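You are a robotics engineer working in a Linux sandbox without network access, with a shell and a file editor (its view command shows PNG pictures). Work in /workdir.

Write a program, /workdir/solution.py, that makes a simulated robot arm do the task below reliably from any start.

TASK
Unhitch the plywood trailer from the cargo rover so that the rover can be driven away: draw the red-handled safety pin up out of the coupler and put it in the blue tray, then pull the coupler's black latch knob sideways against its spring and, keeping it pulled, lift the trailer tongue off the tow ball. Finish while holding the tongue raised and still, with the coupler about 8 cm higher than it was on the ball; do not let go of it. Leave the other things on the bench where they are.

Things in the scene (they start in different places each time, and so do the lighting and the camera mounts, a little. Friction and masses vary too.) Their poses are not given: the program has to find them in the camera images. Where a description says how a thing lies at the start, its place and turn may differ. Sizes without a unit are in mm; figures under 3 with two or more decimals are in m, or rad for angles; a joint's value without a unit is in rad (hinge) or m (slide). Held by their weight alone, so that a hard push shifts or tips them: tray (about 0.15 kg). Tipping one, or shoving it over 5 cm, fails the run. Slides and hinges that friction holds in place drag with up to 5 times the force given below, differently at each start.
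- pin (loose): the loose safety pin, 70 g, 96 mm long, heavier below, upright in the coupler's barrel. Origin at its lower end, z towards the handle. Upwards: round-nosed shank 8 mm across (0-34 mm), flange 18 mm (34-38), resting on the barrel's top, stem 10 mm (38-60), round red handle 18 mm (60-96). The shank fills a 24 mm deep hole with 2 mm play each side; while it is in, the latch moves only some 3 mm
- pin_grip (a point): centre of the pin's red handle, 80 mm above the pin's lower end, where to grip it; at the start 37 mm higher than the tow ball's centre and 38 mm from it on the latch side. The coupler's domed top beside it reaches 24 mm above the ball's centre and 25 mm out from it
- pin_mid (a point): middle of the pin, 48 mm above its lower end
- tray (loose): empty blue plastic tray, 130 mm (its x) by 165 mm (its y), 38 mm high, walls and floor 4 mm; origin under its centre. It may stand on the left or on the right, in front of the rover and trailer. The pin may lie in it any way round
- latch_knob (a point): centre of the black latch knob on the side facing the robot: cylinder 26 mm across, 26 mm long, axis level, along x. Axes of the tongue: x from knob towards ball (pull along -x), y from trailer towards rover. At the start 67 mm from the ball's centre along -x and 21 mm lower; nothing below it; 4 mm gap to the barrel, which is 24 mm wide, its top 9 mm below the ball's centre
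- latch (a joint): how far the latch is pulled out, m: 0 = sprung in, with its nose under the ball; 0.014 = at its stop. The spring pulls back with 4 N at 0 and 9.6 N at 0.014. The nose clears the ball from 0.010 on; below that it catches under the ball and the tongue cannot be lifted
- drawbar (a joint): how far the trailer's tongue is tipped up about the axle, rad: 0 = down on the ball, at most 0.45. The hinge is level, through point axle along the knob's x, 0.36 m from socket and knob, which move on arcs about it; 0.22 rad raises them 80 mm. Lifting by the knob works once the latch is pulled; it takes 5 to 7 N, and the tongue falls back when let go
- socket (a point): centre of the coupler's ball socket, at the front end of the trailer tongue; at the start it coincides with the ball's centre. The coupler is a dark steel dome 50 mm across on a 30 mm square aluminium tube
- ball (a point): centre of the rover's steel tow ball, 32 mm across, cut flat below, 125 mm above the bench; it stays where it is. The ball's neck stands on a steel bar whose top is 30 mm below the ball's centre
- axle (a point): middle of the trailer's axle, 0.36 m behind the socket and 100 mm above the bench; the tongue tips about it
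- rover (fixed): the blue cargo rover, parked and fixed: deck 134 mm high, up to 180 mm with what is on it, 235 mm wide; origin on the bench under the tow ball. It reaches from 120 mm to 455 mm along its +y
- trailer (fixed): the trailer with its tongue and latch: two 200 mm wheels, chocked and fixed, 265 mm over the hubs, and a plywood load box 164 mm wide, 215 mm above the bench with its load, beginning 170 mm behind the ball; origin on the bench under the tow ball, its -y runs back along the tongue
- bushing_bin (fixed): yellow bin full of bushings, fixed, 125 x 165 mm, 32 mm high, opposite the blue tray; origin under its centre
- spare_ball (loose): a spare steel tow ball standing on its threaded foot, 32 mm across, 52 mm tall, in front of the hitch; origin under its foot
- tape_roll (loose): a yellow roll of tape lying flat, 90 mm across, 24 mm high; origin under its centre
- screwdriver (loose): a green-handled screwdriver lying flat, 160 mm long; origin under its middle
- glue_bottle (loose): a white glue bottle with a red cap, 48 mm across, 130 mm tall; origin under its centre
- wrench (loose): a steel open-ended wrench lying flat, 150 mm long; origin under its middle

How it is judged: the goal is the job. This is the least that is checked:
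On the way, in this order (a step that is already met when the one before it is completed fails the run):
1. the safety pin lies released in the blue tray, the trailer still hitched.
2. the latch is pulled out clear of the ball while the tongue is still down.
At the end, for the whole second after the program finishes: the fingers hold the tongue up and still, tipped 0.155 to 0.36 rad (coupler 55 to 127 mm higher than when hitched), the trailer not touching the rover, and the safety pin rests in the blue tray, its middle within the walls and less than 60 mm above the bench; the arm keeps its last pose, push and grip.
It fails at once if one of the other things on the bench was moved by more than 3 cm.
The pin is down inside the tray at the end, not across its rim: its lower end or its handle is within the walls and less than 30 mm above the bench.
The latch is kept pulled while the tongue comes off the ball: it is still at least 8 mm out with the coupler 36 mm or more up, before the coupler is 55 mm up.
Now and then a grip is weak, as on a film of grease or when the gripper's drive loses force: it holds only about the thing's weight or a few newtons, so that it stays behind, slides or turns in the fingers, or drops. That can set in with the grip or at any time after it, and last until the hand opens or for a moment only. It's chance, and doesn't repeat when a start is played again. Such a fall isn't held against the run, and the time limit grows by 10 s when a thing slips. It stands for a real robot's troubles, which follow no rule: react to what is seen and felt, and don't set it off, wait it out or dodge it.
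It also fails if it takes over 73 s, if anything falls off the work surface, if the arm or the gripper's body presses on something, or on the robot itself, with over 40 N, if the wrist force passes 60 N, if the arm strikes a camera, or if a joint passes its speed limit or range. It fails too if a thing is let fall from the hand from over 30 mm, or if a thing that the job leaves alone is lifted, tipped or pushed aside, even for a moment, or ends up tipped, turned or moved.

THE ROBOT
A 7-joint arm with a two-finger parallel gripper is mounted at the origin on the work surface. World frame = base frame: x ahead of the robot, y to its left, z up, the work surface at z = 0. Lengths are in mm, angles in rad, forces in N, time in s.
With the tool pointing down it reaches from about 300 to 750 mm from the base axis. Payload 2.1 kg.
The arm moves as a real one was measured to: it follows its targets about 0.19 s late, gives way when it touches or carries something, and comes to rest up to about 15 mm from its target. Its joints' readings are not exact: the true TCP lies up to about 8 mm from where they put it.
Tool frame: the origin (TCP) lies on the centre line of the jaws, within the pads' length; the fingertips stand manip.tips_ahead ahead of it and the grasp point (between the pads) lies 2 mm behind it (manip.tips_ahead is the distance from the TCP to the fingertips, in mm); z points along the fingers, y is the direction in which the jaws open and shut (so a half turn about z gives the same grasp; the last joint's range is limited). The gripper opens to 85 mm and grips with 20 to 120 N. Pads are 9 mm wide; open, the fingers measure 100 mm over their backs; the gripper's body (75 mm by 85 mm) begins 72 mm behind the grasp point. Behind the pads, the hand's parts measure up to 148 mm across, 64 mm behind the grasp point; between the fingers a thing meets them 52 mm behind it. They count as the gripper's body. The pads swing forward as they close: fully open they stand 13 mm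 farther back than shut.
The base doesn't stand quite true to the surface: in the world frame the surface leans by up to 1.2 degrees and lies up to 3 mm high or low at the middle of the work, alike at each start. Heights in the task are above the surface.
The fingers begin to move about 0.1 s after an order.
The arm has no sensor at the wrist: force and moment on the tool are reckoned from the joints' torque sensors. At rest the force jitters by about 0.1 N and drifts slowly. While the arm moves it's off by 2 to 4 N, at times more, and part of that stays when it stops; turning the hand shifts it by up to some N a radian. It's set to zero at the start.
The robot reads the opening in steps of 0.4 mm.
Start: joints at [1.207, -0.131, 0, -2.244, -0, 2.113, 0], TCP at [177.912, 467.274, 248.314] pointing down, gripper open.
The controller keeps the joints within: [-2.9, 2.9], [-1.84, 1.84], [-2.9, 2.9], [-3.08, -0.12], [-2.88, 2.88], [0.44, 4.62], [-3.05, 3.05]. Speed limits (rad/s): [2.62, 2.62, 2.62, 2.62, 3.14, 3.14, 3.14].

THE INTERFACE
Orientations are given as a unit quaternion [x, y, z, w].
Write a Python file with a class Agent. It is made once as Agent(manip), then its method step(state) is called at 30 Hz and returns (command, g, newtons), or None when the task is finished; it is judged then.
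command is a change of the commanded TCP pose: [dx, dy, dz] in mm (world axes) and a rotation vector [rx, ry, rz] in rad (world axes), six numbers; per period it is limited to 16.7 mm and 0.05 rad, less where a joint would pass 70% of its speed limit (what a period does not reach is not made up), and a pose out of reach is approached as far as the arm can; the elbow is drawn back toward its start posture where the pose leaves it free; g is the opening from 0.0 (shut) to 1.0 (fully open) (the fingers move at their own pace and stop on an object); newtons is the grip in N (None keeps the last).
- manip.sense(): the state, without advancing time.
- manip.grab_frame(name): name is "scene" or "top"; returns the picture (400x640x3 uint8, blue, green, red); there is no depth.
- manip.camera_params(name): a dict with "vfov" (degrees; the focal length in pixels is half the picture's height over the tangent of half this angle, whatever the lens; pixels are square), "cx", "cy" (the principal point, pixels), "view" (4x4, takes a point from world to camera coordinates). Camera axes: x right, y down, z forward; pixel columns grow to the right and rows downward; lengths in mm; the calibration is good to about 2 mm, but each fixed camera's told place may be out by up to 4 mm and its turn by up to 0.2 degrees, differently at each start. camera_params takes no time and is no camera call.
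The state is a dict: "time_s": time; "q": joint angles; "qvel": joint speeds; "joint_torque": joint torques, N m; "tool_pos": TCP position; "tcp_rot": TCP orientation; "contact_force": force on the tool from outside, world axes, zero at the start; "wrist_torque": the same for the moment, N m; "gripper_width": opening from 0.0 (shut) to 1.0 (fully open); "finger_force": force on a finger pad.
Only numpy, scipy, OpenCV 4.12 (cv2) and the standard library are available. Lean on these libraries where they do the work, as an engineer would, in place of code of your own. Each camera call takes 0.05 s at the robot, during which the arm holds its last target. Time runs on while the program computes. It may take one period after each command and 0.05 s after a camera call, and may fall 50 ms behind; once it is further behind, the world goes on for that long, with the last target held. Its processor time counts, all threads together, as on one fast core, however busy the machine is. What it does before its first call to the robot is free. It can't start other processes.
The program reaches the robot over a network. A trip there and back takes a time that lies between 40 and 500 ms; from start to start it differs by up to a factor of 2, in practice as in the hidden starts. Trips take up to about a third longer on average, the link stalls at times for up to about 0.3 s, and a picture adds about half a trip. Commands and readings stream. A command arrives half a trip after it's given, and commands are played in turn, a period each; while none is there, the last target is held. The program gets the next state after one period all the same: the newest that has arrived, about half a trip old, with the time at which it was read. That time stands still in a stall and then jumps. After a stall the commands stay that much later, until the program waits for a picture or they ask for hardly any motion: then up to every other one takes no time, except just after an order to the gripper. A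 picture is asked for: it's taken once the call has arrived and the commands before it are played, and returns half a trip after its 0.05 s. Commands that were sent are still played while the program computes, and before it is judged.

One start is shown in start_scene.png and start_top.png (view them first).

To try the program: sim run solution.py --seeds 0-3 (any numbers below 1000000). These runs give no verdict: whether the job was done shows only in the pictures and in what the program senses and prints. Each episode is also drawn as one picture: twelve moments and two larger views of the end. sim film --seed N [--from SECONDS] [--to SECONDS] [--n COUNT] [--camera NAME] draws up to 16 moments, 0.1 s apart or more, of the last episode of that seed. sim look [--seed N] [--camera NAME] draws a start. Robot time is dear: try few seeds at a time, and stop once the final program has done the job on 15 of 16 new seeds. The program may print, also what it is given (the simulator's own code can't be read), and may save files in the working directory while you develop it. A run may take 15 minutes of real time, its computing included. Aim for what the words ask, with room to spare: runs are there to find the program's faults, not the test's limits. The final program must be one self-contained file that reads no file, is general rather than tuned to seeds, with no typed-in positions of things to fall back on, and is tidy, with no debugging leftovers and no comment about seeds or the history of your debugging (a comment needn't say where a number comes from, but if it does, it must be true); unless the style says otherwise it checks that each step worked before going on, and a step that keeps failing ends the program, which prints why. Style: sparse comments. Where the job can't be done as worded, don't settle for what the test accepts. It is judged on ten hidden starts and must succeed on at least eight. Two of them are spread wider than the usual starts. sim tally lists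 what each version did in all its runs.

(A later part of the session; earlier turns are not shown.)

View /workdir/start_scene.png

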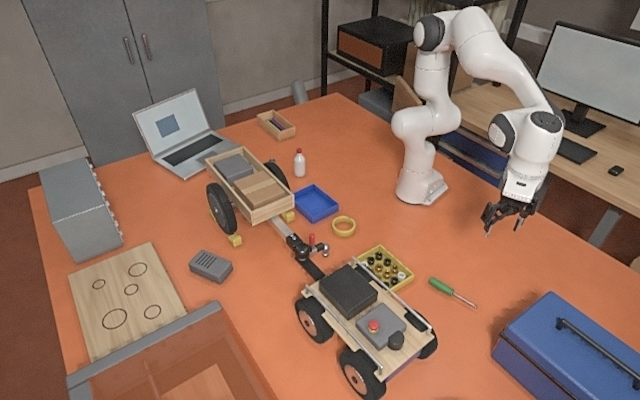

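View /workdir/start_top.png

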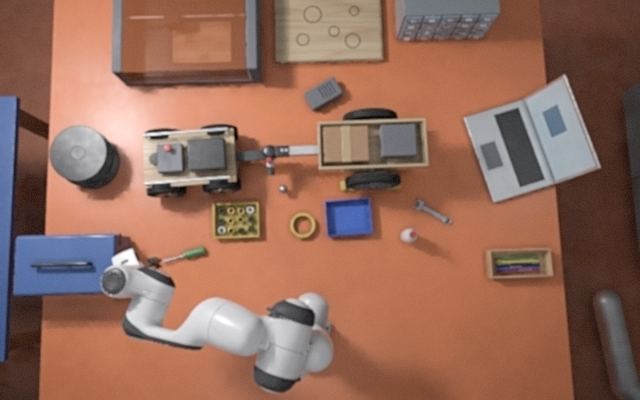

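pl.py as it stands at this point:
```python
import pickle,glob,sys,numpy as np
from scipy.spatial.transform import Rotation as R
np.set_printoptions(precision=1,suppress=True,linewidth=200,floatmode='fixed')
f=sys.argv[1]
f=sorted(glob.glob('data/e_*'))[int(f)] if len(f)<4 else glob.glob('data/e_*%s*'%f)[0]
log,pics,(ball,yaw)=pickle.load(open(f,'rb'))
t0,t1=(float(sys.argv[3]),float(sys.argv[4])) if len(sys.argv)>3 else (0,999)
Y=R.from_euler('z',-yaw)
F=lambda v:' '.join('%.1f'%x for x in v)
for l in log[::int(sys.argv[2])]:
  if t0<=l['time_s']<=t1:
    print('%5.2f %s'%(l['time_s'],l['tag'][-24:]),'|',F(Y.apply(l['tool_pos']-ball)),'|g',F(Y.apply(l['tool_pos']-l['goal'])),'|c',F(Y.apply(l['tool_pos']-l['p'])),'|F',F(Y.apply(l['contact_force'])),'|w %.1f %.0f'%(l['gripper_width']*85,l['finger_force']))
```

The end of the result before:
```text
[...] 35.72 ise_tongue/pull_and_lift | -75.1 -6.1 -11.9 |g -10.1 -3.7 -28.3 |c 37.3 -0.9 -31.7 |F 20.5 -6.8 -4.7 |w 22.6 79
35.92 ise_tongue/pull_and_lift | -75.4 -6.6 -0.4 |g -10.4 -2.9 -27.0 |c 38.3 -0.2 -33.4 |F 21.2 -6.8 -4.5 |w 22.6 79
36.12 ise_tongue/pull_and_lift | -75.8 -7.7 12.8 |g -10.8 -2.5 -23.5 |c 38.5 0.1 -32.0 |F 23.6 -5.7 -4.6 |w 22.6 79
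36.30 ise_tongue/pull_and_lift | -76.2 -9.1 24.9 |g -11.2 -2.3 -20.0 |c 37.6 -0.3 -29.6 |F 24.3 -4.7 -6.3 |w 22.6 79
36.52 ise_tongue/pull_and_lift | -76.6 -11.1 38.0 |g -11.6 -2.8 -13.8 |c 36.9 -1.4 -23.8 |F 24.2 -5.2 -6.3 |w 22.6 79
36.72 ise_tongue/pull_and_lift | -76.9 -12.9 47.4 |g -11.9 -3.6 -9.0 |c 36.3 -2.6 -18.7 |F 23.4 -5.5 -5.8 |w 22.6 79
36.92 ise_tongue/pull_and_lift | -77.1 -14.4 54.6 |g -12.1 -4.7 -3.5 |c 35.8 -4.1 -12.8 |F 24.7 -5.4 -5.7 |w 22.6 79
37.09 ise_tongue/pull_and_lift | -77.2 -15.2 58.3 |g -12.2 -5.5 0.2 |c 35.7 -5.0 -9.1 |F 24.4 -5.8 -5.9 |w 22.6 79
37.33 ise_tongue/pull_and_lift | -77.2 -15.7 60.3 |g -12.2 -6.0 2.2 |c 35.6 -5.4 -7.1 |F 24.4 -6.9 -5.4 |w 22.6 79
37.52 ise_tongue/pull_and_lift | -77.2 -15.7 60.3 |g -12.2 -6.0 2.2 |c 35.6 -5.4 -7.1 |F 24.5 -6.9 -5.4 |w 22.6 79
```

View /workdir/pics/film_8_0.png

```bash
cd /workdir; sim film --seed 0 --from 9 --to 22 --n 12; python3 pl.py -2 6 8 38; python3 -c "
import pickle,glob,numpy as np
for f in sorted(glob.glob('data/e_*'))[-2:]:
  log=pickle.load(open(f,'rb'))[0];v=np.array([abs(l['qvel'])/[2.62,2.62,2.62,2.62,3.14,3.14,3.14] for l in log]);q=np.array([l['q'] for l in log])
  print(v.max(0).round(2),[round(log[i]['time_s'],1) for i in v.argmax(0)],q.min(0).round(2),q.max(0).round(2))"
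```

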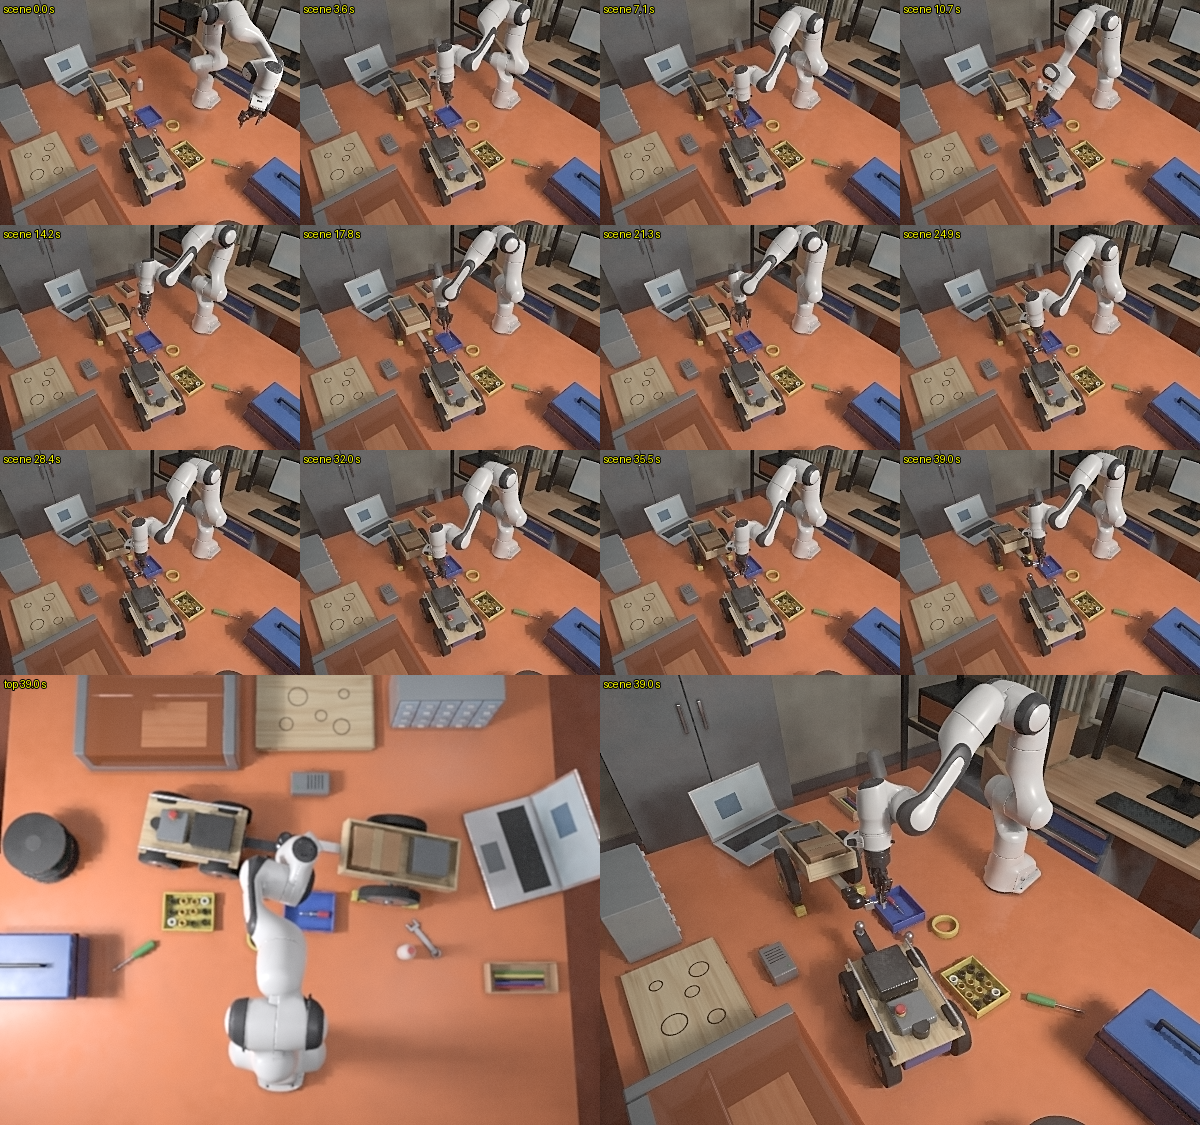

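```text
picture: /workdir/pics/part_0_0.png
 8.12 draw_pin/move | -60.1 -3.5 71.2 |g -21.5 -3.5 34.9 |c -22.6 -6.1 34.5 |F -8.2 0.2 -1.0 |w 60.0 0
 8.33 draw_pin/settle | -54.7 -4.9 57.0 |g -16.7 -4.9 22.0 |c -17.7 -7.6 21.7 |F -8.2 -0.2 -1.6 |w 60.0 0
 8.55 draw_pin/settle | -47.0 -3.8 37.8 |g -9.0 -3.8 2.8 |c -11.6 -7.2 3.5 |F -8.9 0.4 -2.2 |w 60.0 0
 8.75 draw_pin/settle | -43.0 -2.2 32.1 |g -5.0 -2.2 -2.9 |c -10.2 -6.8 -2.7 |F -8.9 0.4 -2.2 |w 60.0 0
 8.95 draw_pin/settle | -40.6 -1.6 33.3 |g -2.6 -1.6 -1.7 |c -9.2 -6.9 -2.5 |F -9.6 0.4 -2.6 |w 60.0 0
 9.13 draw_pin/settle | -38.4 -1.3 34.3 |g -0.4 -1.3 -0.7 |c -7.5 -7.2 -1.9 |F -9.2 -0.2 -2.7 |w 60.0 0
 9.35 draw_pin/grip/fingers | -36.7 -0.6 35.1 |g 1.3 -0.6 0.1 |c -5.8 -6.7 -1.2 |F -9.2 0.4 -2.6 |w 60.0 0
 9.55 draw_pin/grip/fingers | -36.4 0.8 35.3 |g 1.6 0.8 0.3 |c -5.4 -5.3 -0.9 |F -8.8 0.1 -3.0 |w 55.5 0
 9.75 draw_pin/grip/fingers | -36.1 0.1 35.2 |g 1.9 0.1 0.2 |c -5.2 -5.9 -1.1 |F -18.5 -8.8 4.4 |w 25.7 5
 9.94 draw_pin/grip/fingers | -37.2 -4.7 35.6 |g 0.8 -4.7 0.6 |c -6.3 -10.8 -0.6 |F -11.8 -3.3 -2.2 |w 14.7 59
10.15 draw_pin/move | -37.2 -4.7 35.4 |g -0.0 -0.0 -5.1 |c -7.1 -6.1 -6.3 |F -11.2 -2.9 -2.3 |w 14.7 59
10.34 draw_pin/move | -37.1 -5.0 35.4 |g 0.1 -0.3 -17.7 |c -7.0 -6.3 -19.0 |F -11.2 -1.3 -2.4 |w 14.7 59
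10.53 draw_pin/move | -36.9 -5.1 35.6 |g 0.3 -0.3 -34.4 |c -6.8 -6.4 -35.6 |F -13.1 -1.5 -3.0 |w 14.7 60
10.75 draw_pin/move | -36.6 -4.9 37.1 |g 0.6 -0.2 -50.4 |c -6.5 -6.2 -51.6 |F -12.6 -2.2 -8.2 |w 14.7 60
10.95 draw_pin/move | -30.5 -4.0 53.1 |g 6.7 0.7 -48.8 |c -0.4 -5.3 -50.0 |F -11.8 -1.4 -5.3 |w 14.7 58
11.15 draw_pin/move | -29.8 -2.1 74.1 |g 7.4 2.6 -35.8 |c 0.3 -3.5 -37.0 |F -8.4 -0.2 -5.4 |w 14.7 59
11.34 draw_pin/settle | -25.6 0.3 95.7 |g 11.5 5.0 -14.8 |c 4.4 -1.1 -16.0 |F -9.6 0.6 -4.2 |w 14.7 58
11.55 draw_pin/settle | -26.3 0.1 104.9 |g 10.9 4.9 -5.6 |c 6.9 0.8 -9.7 |F -7.4 -0.2 -3.9 |w 14.7 59
11.75 draw_pin/settle | -27.3 -0.2 105.9 |g 9.9 4.5 -4.6 |c 9.1 2.3 -10.6 |F -7.5 0.2 -4.7 |w 14.7 59
11.95 draw_pin/settle | -29.8 -0.7 106.5 |g 7.4 4.0 -4.0 |c 9.7 3.5 -11.8 |F -7.5 -0.6 -4.5 |w 14.7 59
12.15 lay_pin_in_tray/move | -33.1 -1.6 108.4 |g 6.8 2.6 -2.1 |c 10.0 2.6 -10.3 |F -7.4 -0.6 -4.3 |w 14.7 59
12.35 lay_pin_in_tray/move | -36.1 -3.9 110.3 |g 16.9 -2.2 -0.1 |c 20.0 -2.2 -8.3 |F -7.8 -0.5 -3.8 |w 14.7 59
12.53 lay_pin_in_tray/move | -39.2 -4.6 111.1 |g 35.6 -7.1 0.6 |c 38.8 -7.1 -7.6 |F -8.1 0.1 -3.0 |w 14.7 59
12.75 lay_pin_in_tray/move | -49.6 -1.0 111.0 |g 53.4 -8.9 0.5 |c 56.6 -8.9 -7.7 |F -9.2 0.3 -3.5 |w 14.7 59
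12.94 lay_pin_in_tray/move | -69.0 4.5 110.9 |g 66.2 -9.6 0.4 |c 69.4 -9.7 -7.8 |F -8.3 1.7 -3.9 |w 14.7 59
13.15 lay_pin_in_tray/move | -99.7 10.6 111.6 |g 69.2 -10.0 1.1 |c 72.4 -10.0 -7.1 |F -9.4 1.9 -3.0 |w 14.7 59
13.35 lay_pin_in_tray/move | -132.7 14.3 112.2 |g 69.1 -12.7 1.7 |c 72.3 -12.7 -6.5 |F -8.6 2.9 -2.3 |w 14.7 59
13.53 lay_pin_in_tray/move | -163.8 18.6 112.2 |g 67.8 -14.1 1.7 |c 71.0 -14.1 -6.5 |F -8.8 3.6 -2.8 |w 14.7 59
13.75 lay_pin_in_tray/move | -199.2 24.8 111.5 |g 56.7 -12.6 1.1 |c 59.8 -12.6 -7.2 |F -8.8 5.5 -2.3 |w 14.7 59
13.95 lay_pin_in_tray/move | -228.2 29.7 110.9 |g 43.9 -10.8 0.5 |c 47.1 -10.9 -7.8 |F -9.2 5.5 -1.7 |w 14.7 59
14.15 lay_pin_in_tray/move | -252.1 33.5 110.4 |g 26.0 -8.2 -0.0 |c 29.2 -8.2 -8.3 |F -8.2 5.7 -0.7 |w 14.7 59
14.32 lay_pin_in_tray/move | -267.0 35.6 110.3 |g 11.1 -6.1 17.3 |c 14.2 -6.1 9.1 |F -8.9 5.9 -0.7 |w 14.7 59
14.54 lay_pin_in_tray/move | -276.0 36.4 110.1 |g 2.1 -5.3 56.1 |c 5.3 -5.3 47.9 |F -8.5 6.6 -0.3 |w 14.7 59
14.74 lay_pin_in_tray/move | -282.9 36.7 98.0 |g -4.8 -5.0 84.8 |c -1.7 -5.0 76.6 |F -7.9 6.1 1.6 |w 14.7 59
14.95 lay_pin_in_tray/move | -286.2 38.7 62.9 |g -8.1 -3.0 72.0 |c -5.0 -3.0 63.8 |F -8.9 6.3 0.6 |w 14.7 59
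15.15 lay_pin_in_tray/settle | -289.1 39.4 22.4 |g -11.1 -2.3 32.1 |c -7.9 -2.3 23.9 |F -9.2 5.1 -0.1 |w 14.7 59
15.33 lay_pin_in_tray/settle | -290.7 37.9 -2.2 |g -12.6 -3.8 7.5 |c -10.5 -4.3 0.3 |F -8.3 6.0 -1.5 |w 14.7 59
15.53 lay_pin_in_tray/settle | -291.3 37.1 -8.4 |g -13.3 -4.5 1.4 |c -14.3 -6.8 -5.0 |F -7.9 6.0 -0.2 |w 14.7 59
15.73 lay_pin_in_tray/settle | -288.7 38.2 -6.5 |g -10.7 -3.5 3.2 |c -14.3 -6.9 -2.3 |F -8.9 6.0 -0.6 |w 14.7 59
15.95 lay_pin_in_tray/settle | -285.1 39.4 -5.9 |g -7.1 -2.2 3.9 |c -13.8 -6.8 -0.1 |F -9.8 5.8 -0.8 |w 14.7 59
16.14 lay_pin_in_tray/settle | -282.1 42.3 -6.6 |g -4.0 0.6 3.2 |c -12.9 -4.2 0.6 |F -9.6 5.0 -0.2 |w 14.7 59
16.34 lay_pin_in_tray/touch | -279.0 45.1 -8.2 |g -0.9 3.5 5.1 |c -10.3 -1.1 3.1 |F -9.3 5.7 0.1 |w 14.7 59
16.55 lay_pin_in_tray/touch | -275.7 45.6 -10.3 |g 2.4 3.9 9.9 |c -7.1 -0.6 7.9 |F -9.5 6.4 0.4 |w 14.7 59
16.73 lay_pin_in_tray/touch | -275.5 44.9 -13.9 |g 2.6 3.2 13.3 |c -6.9 -1.3 11.3 |F -9.3 6.3 1.1 |w 14.7 59
16.95 lay_pin_in_tray/touch | -277.8 42.7 -21.1 |g 0.3 1.0 13.2 |c -9.2 -3.5 11.2 |F -9.1 6.6 0.4 |w 14.7 59
17.15 lay_pin_in_tray/touch | -278.2 41.5 -27.3 |g -0.1 -0.2 13.9 |c -9.6 -4.7 11.9 |F -8.7 7.1 0.9 |w 14.7 59
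17.33 lay_pin_in_tray/touch | -278.3 41.7 -33.6 |g -0.2 0.0 14.7 |c -9.7 -4.5 12.7 |F -8.5 6.8 0.3 |w 14.7 59
17.52 lay_pin_in_tray/touch | -278.6 42.3 -40.0 |g -0.5 0.6 15.3 |c -10.0 -3.9 13.3 |F -7.9 6.4 0.4 |w 14.7 59
17.74 lay_pin_in_tray/touch | -278.6 42.7 -47.7 |g -0.5 1.0 14.5 |c -10.0 -3.5 12.5 |F -8.3 7.6 0.1 |w 14.7 59
17.93 lay_pin_in_tray/touch | -278.3 42.6 -54.1 |g -0.3 0.9 15.2 |c -9.7 -3.6 13.2 |F -8.6 7.8 1.0 |w 14.7 59
18.14 lay_pin_in_tray/touch | -277.9 42.2 -61.0 |g 0.2 0.5 15.2 |c -9.3 -4.0 13.2 |F -8.1 6.3 0.8 |w 14.7 59
18.35 lay_pin_in_tray/touch | -277.7 42.4 -68.1 |g 0.4 0.7 15.2 |c -9.1 -3.9 13.2 |F -8.2 5.9 1.3 |w 14.7 59
18.54 lay_pin_in_tray/touch | -278.0 43.3 -74.7 |g 0.1 1.6 15.6 |c -9.4 -3.0 13.6 |F -8.6 6.2 0.9 |w 14.7 59
18.75 lay_pin_in_tray/touch | -278.5 44.6 -81.9 |g -0.4 2.9 15.3 |c -9.9 -1.6 13.3 |F -7.6 5.6 0.3 |w 14.7 59
18.95 lay_pin_in_tray/touch | -277.6 46.2 -87.0 |g 0.5 4.5 17.2 |c -9.0 0.0 15.2 |F -8.4 3.8 4.9 |w 14.7 58
19.15 lay_pin_in_tray/touch | -275.7 47.6 -89.6 |g 2.4 5.9 21.7 |c -7.1 1.3 19.7 |F -9.1 3.2 6.7 |w 14.7 58
19.34 lay_pin_in_tray/touch | -274.3 47.9 -93.3 |g 3.8 6.2 25.0 |c -5.7 1.6 23.0 |F -8.5 3.4 8.3 |w 14.7 58
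19.54 lay_pin_in_tray/touch | -273.7 48.0 -98.7 |g 4.4 6.4 26.6 |c -5.0 1.8 24.6 |F -8.7 3.1 7.5 |w 14.7 58
19.75 lay_pin_in_tray/fingers | -273.2 47.9 -105.9 |g 4.9 6.2 0.0 |c -4.6 1.7 9.1 |F -15.4 -1.7 28.4 |w 14.7 71
19.95 lay_pin_in_tray/fingers | -271.8 49.8 -105.8 |g 6.3 8.1 0.1 |c -3.2 3.5 -1.9 |F -12.8 0.5 18.7 |w 14.7 65
20.15 lay_pin_in_tray/fingers | -270.7 49.7 -105.6 |g 7.4 8.0 0.3 |c -2.1 3.5 -1.7 |F -8.6 5.8 0.3 |w 31.7 0
20.32 lay_pin_in_tray/fingers | -271.5 49.2 -107.1 |g 6.5 7.5 -1.1 |c -2.9 3.0 -3.1 |F -7.7 6.3 2.1 |w 40.0 1
20.54 lay_pin_in_tray/move | -271.5 49.2 -107.1 |g 6.6 7.5 -22.5 |c -2.9 3.0 -24.5 |F -7.9 5.9 1.9 |w 40.0 1
20.75 lay_pin_in_tray/move | -271.3 49.1 -107.0 |g 6.8 7.4 -74.2 |c -2.7 2.8 -76.2 |F -9.3 6.1 1.3 |w 40.0 1
20.95 lay_pin_in_tray/move | -265.9 47.9 -97.6 |g 12.2 6.2 -128.8 |c 2.7 1.6 -130.8 |F -8.5 6.3 -1.6 |w 40.0 0
21.15 lay_pin_in_tray/move | -259.1 54.7 -52.5 |g 18.9 13.0 -141.6 |c 9.5 8.5 -143.6 |F -7.3 6.5 -2.4 |w 40.0 0
21.34 lay_pin_in_tray/move | -259.4 56.4 15.0 |g 18.7 14.7 -107.6 |c 9.2 10.2 -109.6 |F -8.2 6.5 0.4 |w 40.0 0
21.54 move | -264.8 52.7 80.1 |g 10.2 11.7 -44.9 |c 0.8 7.1 -46.9 |F -7.3 6.8 1.2 |w 40.0 0
21.75 move | -268.3 50.3 118.3 |g -8.1 12.1 -5.6 |c -17.5 7.6 -7.6 |F -8.4 6.6 1.4 |w 40.0 0
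21.95 move | -268.2 47.4 121.1 |g -32.0 14.0 -1.0 |c -41.5 9.4 -3.0 |F -9.2 6.7 -0.1 |w 40.0 0
22.15 move | -258.6 40.9 120.6 |g -52.7 13.5 0.9 |c -62.2 8.9 -1.1 |F -9.5 6.4 0.4 |w 40.0 0
22.35 move | -236.8 34.4 121.6 |g -64.3 13.6 4.5 |c -73.7 9.0 2.5 |F -9.6 5.5 0.9 |w 40.0 0
22.54 move | -208.6 28.6 120.5 |g -69.4 14.4 6.0 |c -78.9 9.8 4.0 |F -9.3 4.7 0.7 |w 40.0 0
22.74 move | -175.0 22.6 117.3 |g -66.2 14.4 5.1 |c -75.6 9.8 3.1 |F -8.3 3.1 0.1 |w 40.0 0
22.95 move | -139.6 18.0 113.1 |g -54.9 14.5 2.7 |c -64.3 9.9 0.7 |F -8.1 3.3 1.1 |w 40.0 0
23.15 move | -108.7 14.3 109.1 |g -38.6 13.7 -0.1 |c -48.1 9.1 -2.1 |F -7.5 1.7 0.1 |w 40.0 0
23.92 se_tongue/grip_knob/move | -61.8 6.2 103.0 |g 5.2 6.2 -2.8 |c -4.2 1.7 -4.8 |F -6.1 0.6 0.1 |w 40.0 0
24.12 se_tongue/grip_knob/move | -61.7 6.3 103.2 |g 5.3 6.3 32.5 |c -4.2 1.7 30.5 |F -6.0 0.6 -0.1 |w 40.0 0
24.32 se_tongue/grip_knob/move | -62.3 6.0 99.7 |g 4.7 6.0 67.8 |c -4.8 1.5 65.8 |F -6.0 0.5 1.6 |w 11.7 0
24.52 _tongue/grip_knob/settle | -62.6 5.3 71.6 |g 4.4 5.3 46.6 |c -5.1 0.8 44.6 |F -5.1 1.1 1.2 |w 0.0 0
24.72 _tongue/grip_knob/settle | -63.4 4.2 29.4 |g 3.6 4.2 4.4 |c -5.9 -0.3 2.4 |F -6.6 1.4 0.2 |w 0.0 0
24.92 _tongue/grip_knob/settle | -64.1 3.9 16.7 |g 2.9 3.9 -8.3 |c -5.6 0.7 -12.6 |F -6.2 0.2 1.2 |w 0.0 0
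25.12 _tongue/grip_knob/settle | -63.2 4.2 17.5 |g 3.8 4.2 -7.5 |c -3.4 2.6 -14.9 |F -5.7 0.4 0.9 |w 0.0 0
25.32 _tongue/grip_knob/settle | -60.3 4.1 20.1 |g 6.7 4.1 -4.9 |c 1.7 4.2 -14.7 |F -5.8 1.1 0.9 |w 0.0 0
25.51 _tongue/grip_knob/settle | -59.1 2.6 23.5 |g 7.9 2.6 -1.5 |c 5.9 4.0 -12.5 |F -5.7 1.2 0.1 |w 0.0 0
25.71 _tongue/grip_knob/settle | -60.8 0.5 26.0 |g 6.2 0.5 1.0 |c 7.1 2.4 -9.9 |F -4.8 1.5 -0.1 |w 0.0 0
25.91 _tongue/grip_knob/settle | -63.9 -1.1 27.3 |g 3.1 -1.1 2.3 |c 5.8 0.7 -8.0 |F -5.6 1.6 -0.3 |w 0.0 0
26.11 e_tongue/grip_knob/touch | -67.0 -1.9 27.3 |g 0.0 -1.9 4.0 |c 3.2 -0.5 -5.6 |F -5.1 0.1 -0.3 |w 0.0 0
26.31 e_tongue/grip_knob/touch | -69.1 -2.0 26.6 |g -2.1 -2.0 8.3 |c 1.0 -0.6 -1.3 |F -5.1 0.3 -0.3 |w 0.0 0
26.52 e_tongue/grip_knob/touch | -70.4 -2.0 24.5 |g -3.4 -2.0 11.2 |c -0.2 -0.6 1.6 |F -5.3 0.2 -0.3 |w 0.0 0
26.72 e_tongue/grip_knob/touch | -71.9 -2.3 21.2 |g -4.9 -2.3 12.8 |c -1.7 -1.0 3.3 |F -5.6 0.2 0.3 |w 0.0 0
26.80 e_tongue/grip_knob/touch | -72.5 -2.5 19.8 |g -5.5 -2.5 16.5 |c -2.3 -1.1 6.9 |F -5.7 -0.4 0.7 |w 0.0 0
27.11 e_tongue/grip_knob/touch | -74.6 -2.9 15.4 |g -7.6 -2.9 17.1 |c -4.4 -1.6 7.5 |F -5.6 -0.3 0.2 |w 0.0 0
27.32 e_tongue/grip_knob/touch | -74.8 -2.9 12.7 |g -7.8 -2.9 19.4 |c -4.7 -1.6 9.8 |F -5.8 -0.3 0.3 |w 0.0 0
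27.52 se_tongue/grip_knob/move | -74.8 -2.9 12.4 |g -7.8 -2.9 -0.5 |c -4.7 -1.6 -10.1 |F -7.9 -0.8 5.6 |w 0.0 3
27.71 se_tongue/grip_knob/move | -74.8 -3.0 12.3 |g -7.8 -3.0 -5.1 |c -4.6 -1.6 -14.6 |F -8.8 -1.0 8.9 |w 0.0 5
27.92 tongue/grip_knob/fingers | -74.5 -2.8 13.0 |g -7.5 -2.8 -5.4 |c -4.3 -1.4 -15.0 |F -6.2 0.1 -0.6 |w 0.0 0
28.09 tongue/grip_knob/fingers | -74.2 -2.4 14.0 |g -7.2 -2.4 -4.4 |c -4.0 -1.1 -14.0 |F -5.7 0.1 -0.7 |w 0.0 0
28.30 tongue/grip_knob/fingers | -73.2 -2.0 16.6 |g -6.2 -2.0 -1.8 |c -3.0 -0.6 -11.4 |F -5.4 0.2 -1.1 |w 10.9 0
28.52 tongue/grip_knob/fingers | -73.0 -1.8 17.4 |g -6.0 -1.8 -1.0 |c -2.8 -0.4 -10.6 |F -5.4 -0.5 -0.9 |w 43.4 0
28.68 tongue/grip_knob/fingers | -73.0 -1.8 17.4 |g -6.0 -1.8 -1.1 |c -2.8 -0.4 -10.7 |F -5.5 -0.2 -1.2 |w 55.1 0
28.92 se_tongue/grip_knob/move | -73.0 -1.7 17.4 |g -6.5 -1.7 10.1 |c -3.4 -0.3 0.5 |F -5.3 -0.3 -1.3 |w 55.1 0
29.12 se_tongue/grip_knob/move | -73.0 -1.7 17.4 |g -7.6 -1.7 29.8 |c -4.4 -0.3 20.2 |F -5.2 -0.1 -1.2 |w 55.1 0
29.32 _tongue/grip_knob/settle | -73.1 -1.7 17.0 |g -8.1 -1.7 37.5 |c -5.0 -0.4 27.9 |F -5.5 -0.2 -0.6 |w 55.1 0
29.51 _tongue/grip_knob/settle | -73.9 -2.3 6.7 |g -8.9 -2.3 27.2 |c -5.7 -0.9 17.7 |F -5.7 0.7 1.4 |w 55.1 0
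29.72 _tongue/grip_knob/settle | -74.0 -2.8 -12.1 |g -9.0 -2.8 8.4 |c -9.1 -2.4 2.0 |F -6.1 -0.3 0.1 |w 55.1 0
29.91 _tongue/grip_knob/settle | -74.0 -2.8 -17.5 |g -9.0 -2.8 3.1 |c -12.1 -3.5 -1.5 |F -6.2 -0.1 -0.1 |w 55.1 0
30.12 _tongue/grip_knob/settle | -72.4 -2.4 -17.6 |g -7.4 -2.4 3.0 |c -13.7 -4.2 -0.4 |F -7.2 -0.3 0.5 |w 55.1 0
30.31 _tongue/grip_knob/settle | -71.0 -2.2 -19.2 |g -6.0 -2.2 1.4 |c -14.9 -4.9 -1.2 |F -7.3 0.4 -0.0 |w 55.1 0
30.52 _tongue/grip_knob/settle | -68.8 -1.8 -20.8 |g -3.8 -1.8 -0.2 |c -14.6 -5.2 -2.6 |F -6.3 1.3 0.0 |w 55.1 0
30.72 _tongue/grip_knob/settle | -66.1 -1.2 -21.5 |g -1.1 -1.2 -1.0 |c -12.9 -5.2 -3.6 |F -6.5 1.4 -0.2 |w 55.1 0
30.91 e/grip_knob/grip/fingers | -64.1 -0.6 -21.8 |g 0.9 -0.6 -1.2 |c -10.8 -4.9 -4.2 |F -6.1 1.0 -0.2 |w 55.1 0
31.10 e/grip_knob/grip/fingers | -62.9 -0.2 -21.6 |g 2.1 -0.2 -1.1 |c -9.7 -4.5 -4.1 |F -6.2 0.7 -0.3 |w 55.1 0
31.31 e/grip_knob/grip/fingers | -62.3 -1.1 -21.2 |g 2.7 -1.1 -0.7 |c -9.0 -5.4 -3.7 |F -13.1 -13.7 12.7 |w 38.1 9
31.52 e/grip_knob/grip/fingers | -61.6 -8.0 -20.1 |g 3.4 -8.0 0.5 |c -8.4 -12.3 -2.5 |F -9.2 -3.8 4.9 |w 22.3 82
31.72 ise_tongue/pull_and_lift | -61.6 -8.0 -20.0 |g 3.4 -8.0 0.5 |c -1.4 -10.8 -3.6 |F -9.4 -4.0 4.2 |w 22.3 82
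31.92 ise_tongue/pull_and_lift | -61.6 -8.0 -20.1 |g 3.4 -8.0 0.5 |c 5.6 -9.3 -4.7 |F -9.4 -3.9 4.0 |w 22.3 82
32.08 ise_tongue/pull_and_lift | -61.8 -8.0 -20.1 |g 3.2 -8.0 0.5 |c 12.5 -7.9 -5.7 |F -6.4 -3.1 2.9 |w 22.3 82
32.32 ise_tongue/pull_and_lift | -61.9 -8.0 -20.1 |g 3.1 -8.0 0.4 |c 19.3 -6.7 -6.3 |F -3.6 -2.8 1.7 |w 22.3 81
32.52 ise_tongue/pull_and_lift | -63.1 -8.0 -20.1 |g 1.9 -8.0 0.4 |c 25.1 -5.7 -6.2 |F -2.1 -1.6 1.0 |w 22.3 81
32.72 ise_tongue/pull_and_lift | -66.9 -7.9 -20.2 |g -1.9 -7.9 0.3 |c 28.4 -4.7 -6.0 |F -0.5 -1.4 0.6 |w 22.3 81
32.92 ise_tongue/pull_and_lift | -70.6 -7.7 -20.4 |g -5.6 -7.7 0.2 |c 31.6 -3.9 -5.5 |F 1.7 -0.9 -0.6 |w 22.3 81
33.11 ise_tongue/pull_and_lift | -74.1 -7.6 -20.5 |g -9.1 -7.6 0.1 |c 34.5 -3.1 -4.8 |F 2.5 -0.6 -1.2 |w 22.3 81
33.31 ise_tongue/pull_and_lift | -76.2 -7.4 -20.5 |g -11.2 -7.4 0.0 |c 37.2 -2.5 -3.6 |F 6.2 -0.5 -2.5 |w 22.3 81
33.52 ise_tongue/pull_and_lift | -76.3 -7.4 -20.6 |g -11.3 -7.4 -0.3 |c 39.1 -1.9 -3.2 |F 8.3 -0.6 -2.8 |w 22.3 81
33.72 ise_tongue/pull_and_lift | -76.4 -7.4 -20.7 |g -11.4 -7.3 -3.0 |c 39.5 -1.2 -6.0 |F 10.0 -0.9 -3.0 |w 22.3 81
33.91 ise_tongue/pull_and_lift | -76.4 -7.4 -20.6 |g -11.4 -7.2 -8.4 |c 39.3 -0.5 -11.4 |F 10.6 -0.7 -4.2 |w 22.3 81
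34.12 ise_tongue/pull_and_lift | -76.3 -7.5 -20.1 |g -11.3 -6.9 -15.3 |c 39.0 0.1 -19.0 |F 10.2 1.0 -5.5 |w 22.3 81
34.30 ise_tongue/pull_and_lift | -76.3 -7.5 -16.8 |g -11.3 -6.4 -21.1 |c 39.0 0.7 -26.2 |F 9.0 1.0 -5.6 |w 22.3 81
34.50 ise_tongue/pull_and_lift | -76.4 -7.6 -10.2 |g -11.4 -5.5 -24.4 |c 39.9 1.5 -31.3 |F 7.7 1.4 -5.7 |w 22.3 81
34.72 ise_tongue/pull_and_lift | -76.7 -8.2 0.2 |g -11.7 -4.8 -24.4 |c 40.8 2.0 -33.2 |F 7.6 2.0 -6.6 |w 22.3 81
34.92 ise_tongue/pull_and_lift | -77.1 -9.1 12.4 |g -12.1 -4.1 -22.1 |c 41.2 2.3 -32.3 |F 8.8 2.1 -6.6 |w 22.3 81
35.10 ise_tongue/pull_and_lift | -77.5 -10.4 24.0 |g -12.5 -3.8 -19.5 |c 41.4 2.4 -30.6 |F 8.7 2.5 -6.0 |w 22.3 81
35.32 ise_tongue/pull_and_lift | -77.9 -12.2 36.5 |g -12.9 -4.1 -14.6 |c 41.4 1.9 -25.8 |F 9.4 1.6 -6.6 |w 22.3 81
35.52 ise_tongue/pull_and_lift | -78.3 -13.8 46.1 |g -13.3 -4.5 -10.3 |c 41.6 1.4 -21.4 |F 9.3 1.2 -7.2 |w 22.3 81
35.71 ise_tongue/pull_and_lift | -78.5 -15.3 53.4 |g -13.5 -5.4 -5.7 |c 41.6 0.5 -16.3 |F 9.5 1.4 -6.8 |w 22.3 81
35.92 ise_tongue/pull_and_lift | -78.8 -16.6 58.9 |g -13.8 -6.6 -0.4 |c 41.4 -0.7 -10.9 |F 9.6 1.4 -6.5 |w 22.3 81
36.12 ise_tongue/pull_and_lift | -78.8 -17.1 61.3 |g -13.8 -7.1 2.0 |c 41.3 -1.2 -8.5 |F 9.4 1.4 -6.5 |w 22.3 81
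36.32 ise_tongue/pull_and_lift | -78.8 -17.1 61.4 |g -13.8 -7.1 2.1 |c 41.3 -1.3 -8.3 |F 9.4 1.3 -6.5 |w 22.3 81
[0.19 0.42 0.12 0.29 0.7  0.48 0.62] [2.4, 21.3, 2.2, 7.4, 7.7, 7.4, 7.7] [ 0.13 -0.6  -0.33 -2.91 -1.8   2.02 -0.  ] [ 1.21  0.29  0.04 -1.91  1.3   3.01  1.95]
[0.49 0.28 0.36 0.32 0.69 0.56 0.62] [8.0, 21.3, 8.0, 7.7, 8.0, 7.7, 8.1] [-0.48 -0.36 -0.4  -2.62 -2.13  2.03 -0.16] [ 1.21  0.24  0.35 -2.    0.53  3.17  2.12]
```

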